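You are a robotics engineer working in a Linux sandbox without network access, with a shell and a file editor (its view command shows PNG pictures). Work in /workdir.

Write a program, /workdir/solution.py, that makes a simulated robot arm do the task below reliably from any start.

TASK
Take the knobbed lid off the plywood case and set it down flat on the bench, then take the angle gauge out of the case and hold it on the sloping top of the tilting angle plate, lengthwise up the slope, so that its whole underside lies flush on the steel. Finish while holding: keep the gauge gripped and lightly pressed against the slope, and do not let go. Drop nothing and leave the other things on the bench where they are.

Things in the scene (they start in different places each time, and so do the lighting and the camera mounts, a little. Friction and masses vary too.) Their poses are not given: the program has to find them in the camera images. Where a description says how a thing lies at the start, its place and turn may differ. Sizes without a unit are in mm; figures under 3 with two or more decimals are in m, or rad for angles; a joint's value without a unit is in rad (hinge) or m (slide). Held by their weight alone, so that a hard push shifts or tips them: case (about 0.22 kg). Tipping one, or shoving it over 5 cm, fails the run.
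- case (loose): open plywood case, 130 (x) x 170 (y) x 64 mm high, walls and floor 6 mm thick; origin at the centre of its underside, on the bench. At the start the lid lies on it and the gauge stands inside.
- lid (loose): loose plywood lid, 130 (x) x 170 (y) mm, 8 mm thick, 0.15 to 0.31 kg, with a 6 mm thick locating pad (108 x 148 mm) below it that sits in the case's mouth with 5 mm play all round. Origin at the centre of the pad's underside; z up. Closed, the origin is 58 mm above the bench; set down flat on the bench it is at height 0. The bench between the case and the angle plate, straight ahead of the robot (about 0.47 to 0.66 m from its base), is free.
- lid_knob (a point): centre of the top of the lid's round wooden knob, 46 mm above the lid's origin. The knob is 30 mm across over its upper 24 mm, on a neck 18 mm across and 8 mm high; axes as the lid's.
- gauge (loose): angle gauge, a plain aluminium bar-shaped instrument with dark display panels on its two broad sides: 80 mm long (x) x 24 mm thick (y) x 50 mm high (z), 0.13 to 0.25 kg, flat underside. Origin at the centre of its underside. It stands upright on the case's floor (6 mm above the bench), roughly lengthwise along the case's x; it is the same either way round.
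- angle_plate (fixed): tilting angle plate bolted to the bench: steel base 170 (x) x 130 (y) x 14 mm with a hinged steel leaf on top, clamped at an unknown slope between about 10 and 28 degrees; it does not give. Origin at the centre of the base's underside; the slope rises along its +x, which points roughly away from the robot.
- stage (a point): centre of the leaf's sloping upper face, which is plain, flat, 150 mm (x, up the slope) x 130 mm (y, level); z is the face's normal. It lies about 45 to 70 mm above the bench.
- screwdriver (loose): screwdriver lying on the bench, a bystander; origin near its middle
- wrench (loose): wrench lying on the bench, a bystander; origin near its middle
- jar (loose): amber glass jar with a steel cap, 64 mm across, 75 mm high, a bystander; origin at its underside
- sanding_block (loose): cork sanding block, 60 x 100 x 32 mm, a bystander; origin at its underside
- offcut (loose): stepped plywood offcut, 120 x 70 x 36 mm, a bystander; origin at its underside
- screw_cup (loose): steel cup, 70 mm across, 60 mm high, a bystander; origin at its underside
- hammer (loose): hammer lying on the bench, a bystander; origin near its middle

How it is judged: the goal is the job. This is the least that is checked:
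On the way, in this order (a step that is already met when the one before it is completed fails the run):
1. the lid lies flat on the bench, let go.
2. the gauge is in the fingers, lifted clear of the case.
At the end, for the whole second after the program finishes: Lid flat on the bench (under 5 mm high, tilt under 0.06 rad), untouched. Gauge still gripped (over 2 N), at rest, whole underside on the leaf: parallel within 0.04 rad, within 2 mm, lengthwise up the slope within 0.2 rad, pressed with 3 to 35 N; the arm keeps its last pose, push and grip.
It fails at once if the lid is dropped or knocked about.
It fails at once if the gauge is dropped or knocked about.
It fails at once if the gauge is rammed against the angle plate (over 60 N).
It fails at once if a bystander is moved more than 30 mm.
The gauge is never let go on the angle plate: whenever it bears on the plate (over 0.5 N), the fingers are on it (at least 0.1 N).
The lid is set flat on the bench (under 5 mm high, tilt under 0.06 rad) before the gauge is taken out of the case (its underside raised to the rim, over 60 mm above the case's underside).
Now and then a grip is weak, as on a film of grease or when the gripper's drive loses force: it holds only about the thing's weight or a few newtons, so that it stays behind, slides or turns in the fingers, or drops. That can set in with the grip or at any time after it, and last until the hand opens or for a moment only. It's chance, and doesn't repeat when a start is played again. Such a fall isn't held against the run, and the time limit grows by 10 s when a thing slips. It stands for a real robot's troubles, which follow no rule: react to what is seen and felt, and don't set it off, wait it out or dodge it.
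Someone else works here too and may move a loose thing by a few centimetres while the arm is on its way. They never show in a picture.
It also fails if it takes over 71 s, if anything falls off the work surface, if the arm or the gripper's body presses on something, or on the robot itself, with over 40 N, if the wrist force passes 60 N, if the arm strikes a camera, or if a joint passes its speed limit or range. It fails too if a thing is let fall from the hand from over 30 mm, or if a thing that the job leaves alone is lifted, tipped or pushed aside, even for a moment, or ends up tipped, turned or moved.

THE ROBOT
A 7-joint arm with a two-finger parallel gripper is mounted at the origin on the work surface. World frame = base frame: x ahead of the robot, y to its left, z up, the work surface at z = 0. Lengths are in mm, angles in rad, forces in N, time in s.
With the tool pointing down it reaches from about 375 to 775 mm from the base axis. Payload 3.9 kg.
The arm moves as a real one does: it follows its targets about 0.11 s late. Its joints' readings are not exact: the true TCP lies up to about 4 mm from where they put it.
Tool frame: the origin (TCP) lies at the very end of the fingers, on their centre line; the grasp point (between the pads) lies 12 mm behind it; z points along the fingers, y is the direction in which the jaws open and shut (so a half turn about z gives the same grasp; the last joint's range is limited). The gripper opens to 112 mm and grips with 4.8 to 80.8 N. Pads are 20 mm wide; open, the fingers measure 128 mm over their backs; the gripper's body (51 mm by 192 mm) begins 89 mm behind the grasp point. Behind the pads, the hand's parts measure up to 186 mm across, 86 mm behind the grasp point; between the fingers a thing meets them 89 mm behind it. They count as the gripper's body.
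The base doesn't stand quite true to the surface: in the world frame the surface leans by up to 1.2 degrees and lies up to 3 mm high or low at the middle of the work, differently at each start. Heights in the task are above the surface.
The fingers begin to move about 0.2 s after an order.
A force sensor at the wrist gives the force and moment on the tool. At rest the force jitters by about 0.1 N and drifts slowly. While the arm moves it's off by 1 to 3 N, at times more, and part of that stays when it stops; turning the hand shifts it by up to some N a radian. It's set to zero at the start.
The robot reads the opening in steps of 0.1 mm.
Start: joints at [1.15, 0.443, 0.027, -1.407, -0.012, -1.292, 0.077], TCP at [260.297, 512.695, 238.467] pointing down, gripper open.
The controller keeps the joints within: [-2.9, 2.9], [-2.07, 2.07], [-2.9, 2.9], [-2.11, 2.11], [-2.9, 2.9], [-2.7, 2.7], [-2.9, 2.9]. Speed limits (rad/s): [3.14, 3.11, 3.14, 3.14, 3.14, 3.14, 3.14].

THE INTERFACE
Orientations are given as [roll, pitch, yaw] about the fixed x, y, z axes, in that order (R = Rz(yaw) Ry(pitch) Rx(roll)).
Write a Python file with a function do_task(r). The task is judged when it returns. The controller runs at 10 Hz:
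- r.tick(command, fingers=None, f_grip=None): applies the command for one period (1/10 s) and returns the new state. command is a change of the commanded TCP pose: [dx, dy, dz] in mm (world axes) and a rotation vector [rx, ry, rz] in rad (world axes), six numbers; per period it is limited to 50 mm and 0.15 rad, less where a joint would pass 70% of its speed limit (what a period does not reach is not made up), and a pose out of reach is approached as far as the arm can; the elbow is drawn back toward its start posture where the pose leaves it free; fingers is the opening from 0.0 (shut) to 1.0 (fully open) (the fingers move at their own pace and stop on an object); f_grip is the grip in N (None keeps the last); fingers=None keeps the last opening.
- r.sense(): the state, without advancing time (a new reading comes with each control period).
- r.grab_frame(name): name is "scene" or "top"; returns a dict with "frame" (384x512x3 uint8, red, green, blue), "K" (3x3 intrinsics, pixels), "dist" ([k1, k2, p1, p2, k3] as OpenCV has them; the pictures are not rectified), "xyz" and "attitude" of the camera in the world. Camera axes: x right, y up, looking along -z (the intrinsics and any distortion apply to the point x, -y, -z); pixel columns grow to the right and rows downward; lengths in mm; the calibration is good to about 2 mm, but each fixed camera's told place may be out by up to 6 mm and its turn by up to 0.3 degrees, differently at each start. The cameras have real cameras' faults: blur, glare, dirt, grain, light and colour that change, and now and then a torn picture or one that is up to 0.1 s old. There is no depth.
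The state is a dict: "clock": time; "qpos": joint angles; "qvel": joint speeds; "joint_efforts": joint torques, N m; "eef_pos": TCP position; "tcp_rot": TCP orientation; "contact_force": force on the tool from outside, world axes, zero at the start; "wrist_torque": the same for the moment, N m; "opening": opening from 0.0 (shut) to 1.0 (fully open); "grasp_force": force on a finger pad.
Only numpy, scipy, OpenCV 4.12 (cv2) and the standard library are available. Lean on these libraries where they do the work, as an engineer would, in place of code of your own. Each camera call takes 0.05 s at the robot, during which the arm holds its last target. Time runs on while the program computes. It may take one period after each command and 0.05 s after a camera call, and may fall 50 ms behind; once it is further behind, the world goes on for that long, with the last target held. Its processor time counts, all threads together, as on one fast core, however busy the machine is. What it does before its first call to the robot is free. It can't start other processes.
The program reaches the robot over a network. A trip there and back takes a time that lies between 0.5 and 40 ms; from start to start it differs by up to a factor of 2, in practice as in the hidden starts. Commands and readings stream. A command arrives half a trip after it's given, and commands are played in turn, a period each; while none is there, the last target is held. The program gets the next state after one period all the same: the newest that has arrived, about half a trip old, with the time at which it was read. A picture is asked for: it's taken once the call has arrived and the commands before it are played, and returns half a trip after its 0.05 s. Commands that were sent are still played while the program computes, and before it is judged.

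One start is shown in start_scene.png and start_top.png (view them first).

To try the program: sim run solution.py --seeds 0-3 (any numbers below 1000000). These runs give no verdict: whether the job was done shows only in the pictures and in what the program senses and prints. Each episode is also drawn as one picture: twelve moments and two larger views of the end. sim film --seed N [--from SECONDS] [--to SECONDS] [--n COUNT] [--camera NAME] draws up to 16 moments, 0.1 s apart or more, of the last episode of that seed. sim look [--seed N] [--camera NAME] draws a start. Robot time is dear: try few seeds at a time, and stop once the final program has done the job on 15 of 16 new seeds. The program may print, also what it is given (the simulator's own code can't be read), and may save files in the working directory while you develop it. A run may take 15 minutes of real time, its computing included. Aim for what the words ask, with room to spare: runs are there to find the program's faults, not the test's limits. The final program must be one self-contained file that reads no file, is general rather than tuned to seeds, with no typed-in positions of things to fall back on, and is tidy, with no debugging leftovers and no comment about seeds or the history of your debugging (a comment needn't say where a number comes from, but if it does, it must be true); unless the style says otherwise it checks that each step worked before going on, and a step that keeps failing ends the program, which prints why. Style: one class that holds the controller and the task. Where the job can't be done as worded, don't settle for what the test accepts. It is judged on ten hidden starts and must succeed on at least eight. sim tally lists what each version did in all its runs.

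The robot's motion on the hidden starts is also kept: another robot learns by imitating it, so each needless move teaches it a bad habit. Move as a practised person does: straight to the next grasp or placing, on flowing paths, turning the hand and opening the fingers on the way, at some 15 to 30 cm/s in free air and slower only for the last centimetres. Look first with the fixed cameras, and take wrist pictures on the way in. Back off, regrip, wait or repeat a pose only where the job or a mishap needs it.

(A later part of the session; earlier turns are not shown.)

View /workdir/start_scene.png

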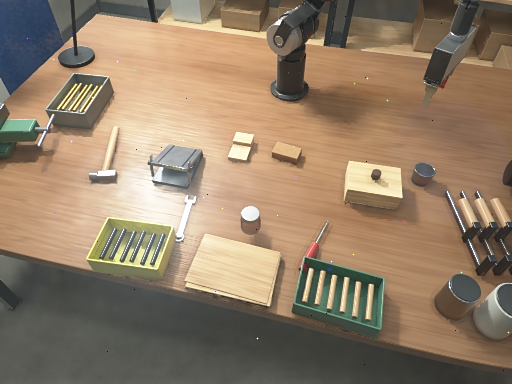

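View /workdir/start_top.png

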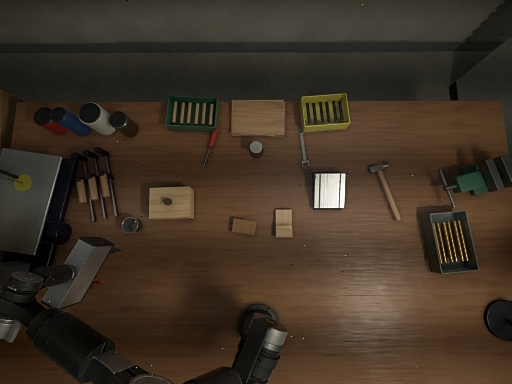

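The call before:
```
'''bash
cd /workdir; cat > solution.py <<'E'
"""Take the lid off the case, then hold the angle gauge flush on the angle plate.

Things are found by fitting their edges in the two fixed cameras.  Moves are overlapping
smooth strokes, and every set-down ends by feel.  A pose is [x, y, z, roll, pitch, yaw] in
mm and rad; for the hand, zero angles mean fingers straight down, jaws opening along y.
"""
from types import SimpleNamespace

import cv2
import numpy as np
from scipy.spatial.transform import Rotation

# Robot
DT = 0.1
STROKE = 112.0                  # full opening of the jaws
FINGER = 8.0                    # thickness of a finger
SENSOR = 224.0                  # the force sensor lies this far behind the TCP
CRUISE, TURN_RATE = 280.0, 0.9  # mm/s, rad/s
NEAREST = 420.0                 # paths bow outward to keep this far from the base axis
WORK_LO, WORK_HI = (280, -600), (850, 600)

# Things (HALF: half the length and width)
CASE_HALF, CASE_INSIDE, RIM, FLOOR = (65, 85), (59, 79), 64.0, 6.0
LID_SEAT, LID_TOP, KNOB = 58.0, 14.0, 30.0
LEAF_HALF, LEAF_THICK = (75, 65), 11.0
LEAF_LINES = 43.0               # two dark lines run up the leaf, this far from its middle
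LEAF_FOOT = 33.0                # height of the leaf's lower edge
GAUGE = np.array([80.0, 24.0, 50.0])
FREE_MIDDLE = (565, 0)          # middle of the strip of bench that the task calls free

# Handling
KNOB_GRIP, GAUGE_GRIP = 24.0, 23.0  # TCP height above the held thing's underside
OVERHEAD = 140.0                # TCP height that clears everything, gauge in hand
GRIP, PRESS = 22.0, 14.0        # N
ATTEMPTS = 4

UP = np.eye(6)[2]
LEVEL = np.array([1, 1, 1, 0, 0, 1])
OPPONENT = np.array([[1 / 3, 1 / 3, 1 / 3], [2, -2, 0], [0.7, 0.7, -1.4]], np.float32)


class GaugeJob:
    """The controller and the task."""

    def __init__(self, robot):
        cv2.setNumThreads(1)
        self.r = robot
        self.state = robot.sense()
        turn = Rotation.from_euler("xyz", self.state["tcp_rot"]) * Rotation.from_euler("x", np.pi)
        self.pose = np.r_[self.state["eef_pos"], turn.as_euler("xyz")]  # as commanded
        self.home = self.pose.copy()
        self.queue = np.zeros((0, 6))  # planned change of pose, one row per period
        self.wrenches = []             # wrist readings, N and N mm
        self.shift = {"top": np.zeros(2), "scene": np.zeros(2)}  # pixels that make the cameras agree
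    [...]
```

```text
seed 4: ran (19.53 s, 0.31 s of it while the program computed)
  peaks (forces smoothed over 0.04 s; joint_speed as a share of its limit): {'wrist_N': 41.38, 'joint_speed': 0.22}
    lid [603.529 280.274  61.41   -0.005   0.012  -0.242] 0.75 leaf [ 560.812 -283.894   64.411   -0.005   -0.325   -0.201] 0.85
    place [ 13.81 568.     0.     0.     0.     0.    -0.24]
    track lid [ 0.48  0.08  0.06 -0.    0.   -0.  ] 0.73
    closed 29.5 22.0 3.7667
    touch 0.6 1.0 14.5 7.5667
    track gauge [ 1.94 -7.27 -0.07  0.    0.    0.11] [1.13 1.08 0.89 0.81]
    track gauge [ 0.82  0.    0.02 -0.    0.    0.01] [1.1  1.05 0.9  1.05]
    closed 23.8 22.0 10.725
    touch -0.4 1.0 8.9 15.925
    0 [-1.2  0.6  9.2] [36.  8.] [0. 0. 0.] [0. 0. 0.] 22.0 0
    1 [-1.3  0.6 10.1] [36.  9.] [-0.1 -0.  -0.3] [ 0.001 -0.002  0.   ] 22.0 0
    2 [-1.3  2.9 22. ] [23.  7.] [-0.1 -0.1 -0.5] [ 0.003 -0.005  0.   ] 22.0 0
    3 [-2.2  6.4 41.4] [10.  3.] [-0.1 -0.1 -0.3] [ 0.004 -0.006  0.   ] 22.0 0
    4 [-0.8  5.6 35. ] [6. 1.] [-0.1 -0.1  0.8] [ 0.004 -0.006  0.   ] 22.0 0
    5 [ 0.7  3.7 25.5] [4. 1.] [-0.1 -0.1  1.7] [ 0.004 -0.006  0.   ] 22.0 0
    6 [ 2.   2.4 19. ] [2. 4.] [-0.1 -0.1  2.1] [ 0.004 -0.006  0.   ] 22.0 0
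    7 [ 2.3  1.1 16.1] [-1.  7.] [-0.1 -0.1  2.3] [ 0.004 -0.006  0.   ] 22.0 0
    8 [ 1.9  1.1 15.4] [-1.  8.] [-0.1 -0.1  2.3] [ 0.004 -0.006  0.   ] 22.0 1
    9 [ 1.9  1.4 15.7] [2. 7.] [-0.1 -0.1  2.3] [ 0.004 -0.006  0.   ] 22.0 2
    10 [ 1.9  1.4 15.6] [2. 6.] [-0.1 -0.1  2.3] [ 0.004 -0.006  0.   ] 22.0 3
    11 [ 1.4  0.2 15.9] [3. 6.] [-0.1 -0.1  2.3] [ 0.004 -0.006  0.   ] 22.0 4
    12 [ 1.5  0.2 15.8] [3. 6.] [-0.1 -0.1  2.3] [ 0.004 -0.006  0.   ] 22.0 5
    SEATED True 17.125
    end [ 2.  -0.8 15. ]
seed 5: ran (19.93 s, 0.32 s of it while the program computed)
  peaks (forces smoothed over 0.04 s; joint_speed as a share of its limit): {'wrist_N': 21.21, 'joint_speed': 0.39}
    lid [ 501.859 -187.386   58.401    0.001    0.004    0.053] 0.69 leaf [514.969 355.731  72.839   0.006  -0.475  -0.279] 0.79
    place [ 13.67 572.    32.     0.     0.     0.     0.05]
    track lid [ 0.3  -0.04  0.03 -0.    0.    0.01] 0.71
    closed 29.5 22.0 4.875
    touch 1.4 1.0 6.8 8.375
    track gauge [ 4.6  15.59  0.02 -0.    0.   -0.02] [0.31 1.02 0.84 0.78]
    track gauge [-0.24  0.02  0.01 -0.    0.    0.03] [1.   0.95 0.87 0.87]
    closed 24.0 22.0 11.3333
    touch 6.3 1.0 5.3 15.9333
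    0 [-3.1  0.2 23.3] [11.  2.] [0. 0. 0.] [0. 0. 0.] 21.9 0
    1 [-2.3  2.3 20.1] [11.  0.] [-0.  -0.   0.4] [0. 0. 0.] 21.9 0
    2 [-1.3  1.6 13.8] [12. -1.] [ 0.  -0.   0.6] [0. 0. 0.] 21.9 0
    3 [-1.   1.1  9.5] [16.  1.] [ 0.  -0.   0.6] [0. 0. 0.] 22.0 1
    4 [-0.1  0.5  6.7] [20.  8.] [ 0.  -0.   0.6] [0. 0. 0.] 22.0 2
    5 [1.4 0.6 9.3] [11. 15.] [ 0.  -0.   0.3] [0. 0. 0.] 22.0 0
    6 [ 0.6 -0.3 11.9] [ 8. 12.] [ 0.  -0.1  0.1] [0.003 0.    0.   ] 22.0 0
    7 [-0.9 -1.2  7.2] [15.  9.] [ 0.  -0.1 -0. ] [0.006 0.    0.   ] 21.9 0
    8 [ 0.2 -0.7  3.8] [20.  2.] [-0.  -0.2 -0.3] [ 0.008 -0.     0.   ] 21.9 0
    9 [ 1.2 -1.1  7. ] [ 5. -2.] [-0.  -0.2 -0.7] [ 0.008 -0.     0.   ] 21.9 0
    10 [ 1.8 -1.1  9.8] [ 1. -1.] [-0.  -0.2 -1. ] [ 0.008 -0.     0.   ] 21.9 0
    11 [ 2.2 -1.1 13. ] [-0. -5.] [-0.  -0.2 -1.2] [ 0.008 -0.     0.   ] 21.9 0
    12 [ 2.5 -0.9 14.3] [ 1. -5.] [-0.  -0.2 -1.2] [ 0.008 -0.     0.   ] 21.9 1
    13 [ 2.7 -0.5 14.6] [-1. -4.] [-0.  -0.2 -1.2] [ 0.008 -0.     0.   ] 21.9 2
    14 [ 2.9 -0.1 15.2] [-2. -5.] [-0.  -0.2 -1.2] [ 0.008 -0.     0.   ] 21.9 3
    15 [ 2.9  0.2 15.8] [-1. -5.] [-0.  -0.2 -1.2] [ 0.008 -0.     0.   ] 21.9 4
    16 [ 2.8  0.4 16.3] [ 1. -5.] [-0.  -0.2 -1.2] [ 0.008 -0.     0.   ] 21.9 5
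    SEATED True 17.5333
    end [ 2.7  1.  19.6]
seed 6: ran (22.74 s, 0.32 s of it while the program computed)
  peaks (forces smoothed over 0.04 s; joint_speed as a share of its limit): {'wrist_N': 20.88, 'joint_speed': 0.23}
    lid [ 539.102 -353.609   57.743   -0.006    0.01    -0.36 ] 0.77 leaf [486.75  342.564  63.278   0.002  -0.236  -0.208] 0.82
    place [ 16.58 560.   -24.     0.     0.     0.    -0.36]
    track lid [ 0.63  0.05  0.02 -0.    0.    0.01] 0.74
    closed 29.5 22.0 5.475
    touch -2.7 1.0 13.1 9.675
    track gauge [-3.53  6.21 -0.02 -0.    0.    0.05] [1.11 1.06 0.91 0.86]
    track gauge [ 1.94 -1.34 -0.01 -0.   -0.    0.04] [0.96 0.88 0.87 0.48]
    closed 23.8 21.9 13.1333
    touch -6.5 1.0 10.0 19.5333
    0 [-1.5 -1.3 10.8] [30. -7.] [0. 0. 0.] [0. 0. 0.] 21.9 0
    1 [ 0.3 -0.2  3.4] [ 25. -10.] [-0.   0.  -0.2] [-0.001 -0.002  0.   ] 21.9 0
    2 [-0.4 -0.3  7.5] [ 17. -11.] [-0.   0.  -0.6] [-0.001 -0.002  0.   ] 21.9 0
    3 [-1.5 -1.6 11.7] [23. -5.] [-0.   0.1 -0.9] [-0.003 -0.002  0.   ] 21.9 0
    4 [-1.7 -1.7 12.5] [27. -6.] [-0.   0.1 -0.9] [-0.003 -0.002  0.   ] 22.0 1
    5 [-1.5 -1.6 13.1] [25. -7.] [-0.   0.1 -0.9] [-0.003 -0.002  0.   ] 22.0 2
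    6 [-1.6 -1.3 12.3] [25. -9.] [-0.   0.1 -0.9] [-0.003 -0.002  0.   ] 22.0 3
    7 [-1.5 -1.3 12.4] [27. -8.] [-0.   0.1 -0.9] [-0.003 -0.002  0.   ] 22.0 4
    8 [-1.3 -1.1 12.2] [26. -8.] [-0.   0.1 -0.9] [-0.003 -0.002  0.   ] 22.0 5
    SEATED True 20.3333
    end [-0.6 -0.1 10.9]
seed 7: ran (19.75 s, 0.33 s of it while the program computed)
  peaks (forces smoothed over 0.04 s; joint_speed as a share of its limit): {'wrist_N': 38.96, 'joint_speed': 0.35}
    lid [535.022 168.314  61.796   0.009   0.     -0.347] 0.78 leaf [ 480.607 -198.943   50.215    0.004   -0.233   -0.104] 0.74
    place [ 50.07 568.   -20.     0.     0.     0.    -1.35]
    track lid [-0.19  0.05  0.    0.    0.    0.  ] 0.73
    closed 29.6 21.9 3.8833
    touch -1.4 1.0 4.5 7.8833
    track gauge [ 3.34  5.63  0.01 -0.    0.   -0.09] [1.07 1.02 0.81 0.16]
    track gauge [ 0.55  1.42  0.01 -0.    0.    0.03] [0.83 0.78 0.73 0.58]
    closed 24.1 21.6 11.1417
    touch -3.6 1.0 19.5 16.1417
    0 [-1.2  1.9 20.7] [-2.  8.] [0. 0. 0.] [0. 0. 0.] 21.7 0
    1 [-1.2  1.8 20.6] [-2.  9.] [-0.  -0.   0.3] [0.001 0.    0.   ] 21.7 0
    2 [-0.   3.2 21.9] [-3. 10.] [-0.  -0.1  0.5] [0.003 0.    0.   ] 21.7 0
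    3 [ 0.2  4.9 31.1] [-4.  6.] [-0.  -0.1  0.8] [0.005 0.    0.   ] 21.7 0
    4 [ 2.1  6.1 38.4] [-3.  1.] [-0.  -0.1  1.5] [0.005 0.    0.   ] 21.7 0
    5 [ 4.   4.6 28.3] [-5.  0.] [ 0.  -0.1  2.5] [0.005 0.    0.   ] 21.8 0
    6 [ 3.6 -0.  19.1] [-8.  3.] [ 0.  -0.1  3. ] [0.005 0.    0.   ] 21.7 0
    7 [ 2.6 -1.  15.4] [-7.  6.] [ 0.  -0.1  3.2] [0.005 0.    0.   ] 21.7 0
    8 [ 2.7 -1.1 15. ] [-5.  6.] [ 0.  -0.1  3.2] [0.005 0.    0.   ] 21.7 1
    9 [ 2.8 -1.1 14.9] [-8.  7.] [ 0.  -0.1  3.2] [0.005 0.    0.   ] 21.7 2
    10 [ 2.8 -1.2 14.9] [-9.  7.] [ 0.  -0.1  3.2] [0.005 0.    0.   ] 21.7 3
    11 [ 2.7 -1.  14.9] [-8.  6.] [ 0.  -0.1  3.2] [0.005 0.    0.   ] 21.7 4
    12 [ 2.7 -1.  15. ] [-7.  5.] [ 0.  -0.1  3.2] [0.005 0.    0.   ] 21.7 5
    SEATED True 17.3417
    end [ 2.6 -0.9 15.2]
seed 8: ran (20.56 s, 0.34 s of it while the program computed)
  peaks (forces smoothed over 0.04 s; joint_speed as a share of its limit): {'wrist_N': 31.96, 'joint_speed': 0.23}
    lid [501.125 178.224  57.228  -0.001   0.008  -0.062] 0.73 leaf [ 552.012 -174.768   65.096   -0.001   -0.361   -0.159] 0.82
    place [  64.81  344.   -240.      0.      0.      0.     -0.06]
    track lid [ 0.39 -0.1   0.03 -0.    0.    0.  ] 0.72
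    closed 29.5 22.0 3.8
    touch -1.7 1.0 19.5 8.3
    track gauge [ -3.67 -18.46  -0.03  -0.     0.    -0.02] [0.22 1.01 0.88 0.84]
    track gauge [ 0.67 -0.42  0.02 -0.    0.    0.01] [0.91 0.86 0.78 0.81]
    closed 23.8 22.0 12.05
    touch -3.4 1.0 4.3 16.85
    0 [-1.5  1.2 11.6] [28.  5.] [0. 0. 0.] [0. 0. 0.] 22.0 0
    1 [-1.4  1.  11.7] [28.  5.] [-0.  -0.  -0.1] [ 0.    -0.002  0.   ] 22.0 0
    2 [-1.8  0.9 16.6] [23.  6.] [-0.1 -0.  -0.3] [ 0.    -0.003  0.   ] 22.0 0
    3 [-2.5  2.8 30.9] [13.  4.] [-0.1 -0.  -0.3] [ 0.    -0.003  0.   ] 22.0 1
    4 [-2.6  3.  32.9] [10.  4.] [-0.1 -0.   0.4] [ 0.    -0.003  0.   ] 22.0 0
    5 [-2.3  3.  33.1] [10.  4.] [-0.1 -0.   1.2] [ 0.    -0.003  0.   ] 22.0 0
    6 [-2.1  3.1 33.3] [10.  3.] [-0.1 -0.   1.9] [ 0.    -0.003  0.   ] 22.0 0
    7 [ 0.1  1.6 19.7] [10.  4.] [-0.1 -0.   2.7] [ 0.    -0.003  0.   ] 22.0 0
    8 [ 1.3  1.2 14.4] [12.  6.] [-0.1 -0.   2.9] [ 0.    -0.003  0.   ] 22.0 0
    9 [ 1.6  0.9 13.1] [13.  7.] [-0.1 -0.   2.9] [ 0.    -0.003  0.   ] 22.0 1
    10 [ 1.6  1.1 13.1] [14.  7.] [-0.1 -0.   2.9] [ 0.    -0.003  0.   ] 22.0 2
    11 [ 1.6  1.  13.1] [13.  6.] [-0.1 -0.   2.9] [ 0.    -0.003  0.   ] 22.0 3
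    12 [ 1.6  1.  13.2] [13.  7.] [-0.1 -0.   2.9] [ 0.    -0.003  0.   ] 22.0 4
    13 [ 1.6  1.1 13.2] [13.  5.] [-0.1 -0.   2.9] [ 0.    -0.003  0.   ] 22.0 5
    SEATED True 18.15
    end [ 1.1  0.8 13.3]
seed 9: ran (21.25 s, 0.33 s of it while the program computed)
  peaks (forces smoothed over 0.04 s; joint_speed as a share of its limit): {'wrist_N': 17.45, 'joint_speed': 0.21}
    lid [ 495.642 -328.911   60.024   -0.007    0.008   -0.205] 0.75 leaf [538.722 171.659  53.86    0.002  -0.226   0.179] 0.84
    place [ 20.89 572.   -60.     0.     0.     0.    -0.2 ]
    track lid [ 0.25  0.06  0.02 -0.    0.    0.  ] 0.77
    closed 29.5 22.0 5.3917
    touch -3.5 1.0 8.2 9.4917
    track gauge [ 3.46  4.85 -0.02 -0.    0.    0.04] [1.08 1.03 0.83 0.79]
    track gauge [ 7.46 -0.74  0.01 -0.    0.   -0.01] [0.87 0.9  0.46 0.45]
    closed 24.0 21.7 12.6417
    touch -2.9 1.0 12.3 18.0417
    0 [-2.2  0.3 10.2] [28. -5.] [0. 0. 0.] [0. 0. 0.] 21.9 0
    1 [-0.2 -0.1  1.1] [35. -8.] [-0.   0.  -0.2] [-0.    -0.002  0.   ] 21.9 0
    2 [-0.2  0.2  1. ] [17. -9.] [-0.   0.  -0.7] [-0.    -0.002  0.   ] 21.9 0
    3 [-1.7  1.2 14.9] [20. -7.] [-0.   0.  -1.2] [-0.    -0.002  0.   ] 21.9 0
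    4 [-3.1  1.2 16.8] [19. -5.] [-0.   0.  -1.2] [-0.    -0.002  0.   ] 21.9 1
    5 [-3.   1.2 16. ] [19. -5.] [-0.   0.  -1.2] [-0.    -0.002  0.   ] 21.9 2
    6 [-3.3  1.2 16.1] [20. -5.] [-0.   0.  -1.2] [-0.    -0.002  0.   ] 21.9 3
    7 [-3.4  1.2 16.4] [20. -6.] [-0.   0.  -1.2] [-0.    -0.002  0.   ] 21.9 4
    8 [-3.5  1.3 16.7] [18. -6.] [-0.   0.  -1.2] [-0.    -0.002  0.   ] 21.9 5
    SEATED True 18.8417
    end [-3.5  0.8 16.6]
seed 10: ran (21.02 s, 0.3 s of it while the program computed)
  peaks (forces smoothed over 0.04 s; joint_speed as a share of its limit): {'wrist_N': 20.85, 'joint_speed': 0.38}
    lid [611.213 267.004  58.824   0.004   0.008  -0.207] 0.74 leaf [ 555.457 -297.05    68.777    0.007   -0.46     0.197] 0.73
    place [  9.52 568.     0.     0.     0.     0.    -0.21]
    track lid [ 0.54 -0.14  0.04 -0.    0.    0.01] 0.72
    closed 29.5 22.0 3.7583
    touch -4.6 1.0 13.1 7.9583
    track gauge [ 3.91 18.22 -0.04  0.    0.    0.06] [0.36 0.95 0.76 0.33]
    track gauge [ 2.45  0.53  0.02 -0.    0.    0.02] [0.72 0.67 0.65 0.45]
    closed 23.8 22.0 11.3167
    touch -2.4 1.0 11.1 17.0167
    0 [-1.7  1.4 14.2] [23.  9.] [0. 0. 0.] [0. 0. 0.] 22.0 0
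    1 [-1.6  1.3 14.1] [24. 10.] [-0. -0. -0.] [ 0.001 -0.001  0.   ] 22.0 0
    2 [-3.  -1.1 17.6] [23.  9.] [-0.  -0.1 -0.1] [ 0.003 -0.002  0.   ] 22.0 0
    3 [-3.1 -1.  21.3] [20.  7.] [-0.1 -0.1  0. ] [ 0.005 -0.003  0.   ] 22.0 0
    4 [-3.7 -0.3 20.6] [18.  8.] [-0.1 -0.1  0.3] [ 0.006 -0.003  0.   ] 22.0 0
    5 [-3.5 -0.2 18.9] [16.  8.] [-0.1 -0.2  0.6] [ 0.007 -0.004  0.   ] 22.0 0
    6 [-2.5 -1.7 14.2] [18.  8.] [-0.1 -0.2  0.7] [ 0.008 -0.004  0.   ] 22.0 0
    7 [-1.3 -2.2 13.4] [20.  9.] [-0.1 -0.2  0.7] [ 0.01  -0.004  0.   ] 22.0 0
    8 [-0.2 -2.3 12.4] [15.  9.] [-0.1 -0.3  0.7] [ 0.011 -0.005  0.   ] 22.0 0
    9 [ 0.1 -2.3 10.5] [11. 12.] [-0.1 -0.3  0.6] [ 0.013 -0.005  0.   ] 22.0 0
    10 [-0.  -1.5 13.8] [10. 10.] [-0.1 -0.3  0.4] [ 0.015 -0.005  0.   ] 22.0 0
    11 [-0.1 -0.5 16.2] [11.  3.] [-0.1 -0.4  0.4] [ 0.018 -0.005  0.   ] 22.0 0
    12 [ 0.   0.1 16.8] [10. -4.] [-0.1 -0.4  0.4] [ 0.018 -0.005  0.   ] 22.0 1
    13 [-0.3 -0.1 16.4] [10. -7.] [-0.1 -0.4  0.4] [ 0.018 -0.005  0.   ] 22.0 2
    14 [-0.2 -0.1 16.4] [11. -8.] [-0.1 -0.4  0.4] [ 0.018 -0.005  0.   ] 22.0 3
    15 [-0.4  0.  16.4] [11. -9.] [-0.1 -0.4  0.4] [ 0.018 -0.005  0.   ] 22.0 4
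    16 [-0.4 -0.1 16.4] [11. -9.] [-0.1 -0.4  0.4] [ 0.018 -0.005  0.   ] 22.0 5
    SEATED True 18.6167
    end [-0.7 -0.1 16.4]
seed 11: ran (20.72 s, 0.3 s of it while the program computed)
  peaks (forces smoothed over 0.04 s; joint_speed as a share of its limit): {'wrist_N': 34.87, 'joint_speed': 0.68}
    lid [516.36  322.446  56.283   0.     -0.     -0.347] 0.74 leaf [ 409.017 -170.48    68.706   -0.002   -0.368   -0.224] 0.68
    place [ 30.19 612.   100.     0.     0.     0.    -0.35]
    track lid [-0.12  0.08 -0.   -0.    0.   -0.  ] 0.75
    closed 29.5 22.0 3.8583
    touch -2.7 1.0 3.9 7.7583
    track gauge [-0.83 11.49 -0.07 -0.    0.    0.01] [1.06 1.01 0.77 0.75]
    track gauge [ 0.52  0.45  0.01 -0.    0.    0.01] [1.07 1.02 0.84 0.84]
    closed 23.8 22.0 11.0083
    touch -6.7 1.0 29.3 16.8083
    0 [-3.9  5.2 36.7] [10.  3.] [0. 0. 0.] [0. 0. 0.] 22.0 0
    1 [-1.1  2.1 12.8] [11.  5.] [-0.   0.   0.9] [0. 0. 0.] 22.0 0
    2 [-0.1  0.  -0.3] [19.  7.] [-0.   0.   0.9] [0. 0. 0.] 22.0 1
    3 [-0.5 -0.  -0.1] [13. -1.] [-0.   0.   0.3] [0. 0. 0.] 22.0 0
    4 [-0.1 -0.5 -0.2] [15. 10.] [-0.   0.  -0.2] [0. 0. 0.] 22.0 0
    5 [-0.2 -0.1 -0. ] [12. 13.] [-0.   0.  -0.8] [0. 0. 0.] 22.0 0
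    6 [-0.1 -0.1  0.1] [11.  7.] [-0.   0.  -1.4] [0. 0. 0.] 22.0 0
    7 [-1.1 -0.4  4.4] [25. 10.] [-0.   0.  -1.9] [0. 0. 0.] 22.0 0
    8 [-3.2 -1.1 23.5] [20.  9.] [-0.   0.  -2.3] [0. 0. 0.] 22.0 0
    9 [-4.2 -1.9 26.1] [14.  8.] [-0.  -0.  -1.9] [ 0.002 -0.001  0.   ] 22.0 0
    10 [-1.6 -2.5 16.8] [13.  7.] [-0.  -0.1 -1.5] [ 0.003 -0.001  0.   ] 22.0 0
    11 [ 0.  -2.3 14. ] [13.  5.] [-0.  -0.1 -1.5] [ 0.003 -0.001  0.   ] 22.0 1
    12 [ 0.4 -2.4 13.7] [14.  7.] [-0.  -0.1 -1.5] [ 0.003 -0.001  0.   ] 22.0 2
    13 [ 0.4 -2.4 13.7] [14.  9.] [-0.  -0.1 -1.5] [ 0.003 -0.001  0.   ] 22.0 3
    14 [ 0.4 -2.3 13.6] [15.  7.] [-0.  -0.1 -1.5] [ 0.003 -0.001  0.   ] 22.0 4
    15 [ 0.4 -2.3 13.6] [14.  5.] [-0.  -0.1 -1.5] [ 0.003 -0.001  0.   ] 22.0 5
    SEATED True 18.3083
    end [ 0.4 -2.4 13.6]
seed 12: ran (23.02 s, 0.31 s of it while the program computed)
  peaks (forces smoothed over 0.04 s; joint_speed as a share of its limit): {'wrist_N': 15.33, 'joint_speed': 0.32}
    lid [ 494.541 -358.952   58.251   -0.011   -0.006   -0.207] 0.75 leaf [575.892 339.638  63.843  -0.     -0.459  -0.232] 0.77
    place [ 14.38 576.    -4.     0.     0.     0.    -0.21]
    track lid [ 0.13  0.25  0.   -0.   -0.   -0.01] 0.74
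    closed 29.5 22.0 5.4667
    touch -4.6 1.0 4.8 10.0667
    track gauge [ 3.39 -2.68  0.04 -0.    0.    0.13] [0.95 0.9  0.37 0.35]
    track gauge [ 0.51 -1.04  0.01 -0.    0.    0.01] [1.04 0.99 0.46 0.62]
    closed 23.8 21.9 13.7167
    touch -2.0 1.0 4.5 19.8167
    0 [-0.5 -1.3  7.6] [-36.  -5.] [0. 0. 0.] [0. 0. 0.] 21.9 0
    1 [ 0.1 -0.9  3.9] [-37.  -4.] [ 0.1 -0.  -0.3] [0.    0.003 0.   ] 21.9 0
    2 [ 0.5 -0.7  5. ] [-32.  -7.] [ 0.1 -0.  -0.8] [0.    0.003 0.   ] 21.9 0
    3 [-3.  -1.2 16.9] [-10.  -7.] [ 0.1 -0.  -1.1] [0.    0.003 0.   ] 21.9 0
    4 [-2.9 -1.1 16.8] [-5. -6.] [ 0.1 -0.  -1.1] [0.    0.003 0.   ] 21.9 1
    5 [-2.5 -0.7 15.7] [-8. -6.] [ 0.1 -0.  -1.1] [0.    0.003 0.   ] 21.9 2
    6 [-2.9 -1.  16.3] [-8. -7.] [ 0.1 -0.  -1.1] [0.    0.003 0.   ] 21.9 3
    7 [-2.8 -1.  16.4] [-7. -7.] [ 0.1 -0.  -1.1] [0.    0.003 0.   ] 21.9 4
    8 [-2.8 -1.1 16.3] [-7. -7.] [ 0.1 -0.  -1.1] [0.    0.003 0.   ] 21.9 5
    SEATED True 20.6167
    end [-2.9 -1.  16.4]
seed 13: ran (19.22 s, 0.3 s of it while the program computed)
  peaks (forces smoothed over 0.04 s; joint_speed as a share of its limit): {'wrist_N': 17.63, 'joint_speed': 0.34}
    lid [ 638.726 -156.866   60.207    0.001    0.003    0.014] 0.75 leaf [532.743 315.336  71.091   0.005  -0.469  -0.3  ] 0.74
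    place [ 17.23 568.    52.     0.     0.     0.     0.01]
    track lid [-0.07  0.28 -0.    0.    0.   -0.01] 0.69
    closed 29.5 22.0 4.9583
    touch 4.5 1.0 2.7 8.0583
    track gauge [ 4.97 -5.45 -0.02 -0.    0.   -0.12] [1.07 1.02 0.85 1.07]
    track gauge [ 1.63  1.87  0.01 -0.    0.    0.07] [0.91 0.86 0.65 0.3 ]
    closed 23.8 22.0 11.1167
    touch 5.4 1.0 7.9 15.7167
    0 [-2.7  0.2 14.1] [32. -7.] [0. 0. 0.] [0. 0. 0.] 22.0 0
    1 [-3.2  1.1 15.7] [31. -5.] [-0.   0.  -0.1] [-0.001 -0.002  0.   ] 22.0 0
    2 [-2.6  1.1 13.2] [29. -5.] [-0.1  0.  -0.1] [-0.001 -0.004  0.   ] 22.0 0
    3 [-3.1  0.9 16. ] [28. -8.] [-0.1  0.  -0.1] [-0.001 -0.006  0.   ] 22.0 0
    4 [-3.   0.5 15.8] [26. -8.] [-0.2  0.  -0.1] [-0.002 -0.007  0.   ] 22.0 0
    5 [-2.   1.1 16. ] [25. -6.] [-0.2  0.1 -0.1] [-0.003 -0.009  0.   ] 22.0 0
    6 [-1.1  1.8 15.6] [22. -7.] [-0.2  0.1 -0. ] [-0.003 -0.01   0.   ] 22.0 0
    7 [-1.2  1.7 15.2] [19. -7.] [-0.2  0.1 -0. ] [-0.003 -0.01   0.   ] 22.0 1
    8 [-1.5  2.  15.2] [16. -6.] [-0.2  0.1 -0. ] [-0.003 -0.01   0.   ] 22.0 2
    9 [-1.9  2.  15.6] [16. -7.] [-0.2  0.1 -0. ] [-0.003 -0.01   0.   ] 22.0 3
    10 [-1.2  2.3 16.1] [14. -6.] [-0.2  0.1 -0. ] [-0.003 -0.01   0.   ] 22.0 4
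    11 [-0.7  2.3 16.3] [11. -5.] [-0.2  0.1 -0. ] [-0.003 -0.01   0.   ] 22.0 5
    SEATED True 16.8167
    end [ 0.3  2.8 19.1]
seed 14: ran (23.95 s, 0.33 s of it while the program computed)
  peaks (forces smoothed over 0.04 s; joint_speed as a share of its limit): {'wrist_N': 17.28, 'joint_speed': 0.21}
    lid [ 513.948 -376.389   58.037   -0.007    0.003    0.12 ] 0.79 leaf [586.439 277.07   58.202  -0.004  -0.289   0.147] 0.73
    place [ 13.18 564.     0.     0.     0.     0.     0.12]
    track lid [ 0.4   0.07  0.03 -0.    0.   -0.  ] 0.75
    closed 29.5 22.0 5.5917
    touch -5.6 1.0 13.0 10.2917
    track gauge [-1.88  3.98 -0.02 -0.    0.    0.06] [1.05 0.99 0.86 0.31]
    track gauge [-0.05  1.24  0.01 -0.    0.    0.08] [0.97 0.92 0.22 0.84]
    closed 23.8 22.0 13.9417
    touch 3.9 1.0 3.8 19.2417
    0 [-1.2 -0.5  5.4] [30.  3.] [0. 0. 0.] [0. 0. 0.] 22.0 0
    1 [-0.3 -0.1  1.1] [23.  1.] [-0.   0.  -0.3] [0. 0. 0.] 22.0 0
    2 [-1.3 -0.1  5.3] [23. -3.] [-0.   0.  -0.9] [0. 0. 0.] 22.0 0
    3 [-2.5 -0.1  9.5] [36. -5.] [-0.   0.  -1.2] [0. 0. 0.] 22.0 0
    4 [-3.2 -0.3 11.6] [39. -5.] [-0.1 -0.  -1.5] [ 0.    -0.002  0.   ] 22.0 0
    5 [-1.9 -0.1  7.2] [39. -7.] [-0.1  0.  -1.7] [-0.    -0.005  0.   ] 22.0 0
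    6 [-1.5 -0.1  4.8] [ 41. -10.] [-0.2  0.  -2.1] [-0.001 -0.008  0.   ] 22.0 0
    7 [-1.4  0.1  9.8] [43. -8.] [-0.2  0.  -2.4] [-0.001 -0.008  0.   ] 22.0 0
    8 [-2.1 -0.  12.2] [38. -6.] [-0.3  0.1 -2.7] [-0.002 -0.011  0.   ] 22.0 0
    9 [-2.4  0.3 12.2] [37. -7.] [-0.4  0.1 -2.9] [-0.003 -0.014  0.   ] 22.0 0
    10 [-2.3 -0.3 12.4] [36. -5.] [-0.4  0.1 -3.1] [-0.003 -0.017  0.   ] 22.0 0
    11 [-2.7 -0.3 13.1] [36. -2.] [-0.5  0.1 -3.2] [-0.004 -0.019  0.   ] 22.0 0
    12 [-2.7  0.  12.6] [37. -4.] [-0.6  0.1 -3.4] [-0.004 -0.022  0.   ] 22.0 0
    13 [-3.   0.1 13.5] [34. -5.] [-0.6  0.1 -3.5] [-0.004 -0.024  0.   ] 22.0 0
    14 [-2.7 -0.1 13.6] [32. -5.] [-0.7  0.1 -3.6] [-0.004 -0.027  0.   ] 22.0 0
    15 [-2.9  0.1 13.8] [31. -6.] [-0.7  0.1 -3.7] [-0.004 -0.029  0.   ] 22.0 0
    16 [-2.8  0.1 14. ] [30. -8.] [-0.8  0.1 -3.8] [-0.004 -0.031  0.   ] 22.0 0
    17 [-2.8 -0.  14.3] [27. -7.] [-0.8  0.1 -3.8] [-0.006 -0.032  0.   ] 22.0 0
    18 [-2.5 -0.  14.7] [22. -6.] [-0.9  0.2 -3.9] [-0.007 -0.034  0.   ] 22.0 0
    19 [-2.5  0.3 14.6] [18. -8.] [-0.9  0.2 -3.9] [-0.007 -0.034  0.   ] 22.0 1
    20 [-2.1  0.1 15.4] [ 16. -10.] [-0.9  0.2 -3.9] [-0.007 -0.034  0.   ] 22.0 2
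    21 [-1.5  0.3 15.3] [13. -9.] [-0.9  0.2 -3.9] [-0.007 -0.034  0.   ] 22.0 3
    22 [-0.9  0.4 15.6] [ 9. -9.] [-0.9  0.2 -3.9] [-0.007 -0.034  0.   ] 22.0 4
    23 [-0.6  0.4 15.8] [ 8. -7.] [-0.9  0.2 -3.9] [-0.007 -0.034  0.   ] 22.0 5
    SEATED True 21.5417
    end [ 2.9  1.5 18.1]
seed 15: ran (22.21 s, 0.29 s of it while the program computed)
  peaks (forces smoothed over 0.04 s; joint_speed as a share of its limit): {'wrist_N': 23.95, 'joint_speed': 0.46}
    lid [562.975 392.003  59.154   0.012  -0.001  -0.003] 0.74 leaf [ 520.223 -242.405   62.635    0.012   -0.496   -0.091] 0.7
    place [ 12.86 568.     0.     0.     0.     0.    -0.  ]
    track lid [ 0.02 -0.05  0.01  0.    0.    0.01] 0.73
    closed 29.5 22.0 3.45
    touch -8.6 1.0 13.0 8.55
    track gauge [-9.36 13.56 -0.03  0.    0.   -0.12] [0.68 1.13 0.77 0.48]
    track gauge [ 0.14  0.86  0.01  0.    0.   -0.  ] [1.11 1.06 0.86 0.59]
    closed 23.8 21.9 12.3
    touch -3.8 1.0 4.8 18.4
    0 [ 0.2  1.9 17.1] [-12.  11.] [0. 0. 0.] [0. 0. 0.] 22.0 0
    1 [ 1.1  2.3 13.4] [-17.   7.] [-0.  -0.1  0.1] [0.002 0.    0.   ] 22.0 0
    2 [0.  0.8 6.2] [-27.   3.] [-0.  -0.1  0.1] [0.002 0.    0.   ] 22.0 1
    3 [-0.5  0.7  6.5] [-34.   7.] [ 0.  -0.1 -0.2] [0.002 0.    0.   ] 22.0 0
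    4 [-1.1  0.1  7.6] [-33.   5.] [ 0.  -0.1 -0.5] [0.002 0.    0.   ] 22.0 0
    5 [-1.   0.8  9.1] [-26.   1.] [ 0.1 -0.1 -0.8] [0.003 0.002 0.   ] 22.0 0
    6 [-3.5 -0.8 23.6] [-8.  6.] [ 0.1 -0.1 -1.1] [0.003 0.003 0.   ] 22.0 0
    7 [-3.5 -0.6 23.6] [-3.  7.] [ 0.1 -0.1 -0.7] [0.003 0.003 0.   ] 22.0 0
    8 [-2.5 -1.1 18.3] [-3.  5.] [ 0.1 -0.1 -0.3] [0.004 0.003 0.   ] 22.0 0
    9 [-1.5 -1.3 13.8] [-7.  5.] [ 0.1 -0.1 -0.1] [0.004 0.003 0.   ] 22.0 0
    10 [-1.  -1.2 12.2] [-12.   4.] [ 0.1 -0.1 -0.1] [0.004 0.003 0.   ] 22.0 1
    11 [-1.1 -1.1 11.8] [-14.   1.] [ 0.1 -0.1 -0.1] [0.004 0.003 0.   ] 22.0 2
    12 [-1.1 -1.1 11.7] [-13.   0.] [ 0.1 -0.1 -0.1] [0.004 0.003 0.   ] 22.0 3
    13 [-1.1 -1.1 11.7] [-13.   1.] [ 0.1 -0.1 -0.1] [0.004 0.003 0.   ] 22.0 4
    14 [-1.1 -1.1 11.8] [-14.   0.] [ 0.1 -0.1 -0.1] [0.004 0.003 0.   ] 22.0 5
    SEATED True 19.8
    end [-1.  -1.1 11.7]
12 run
```

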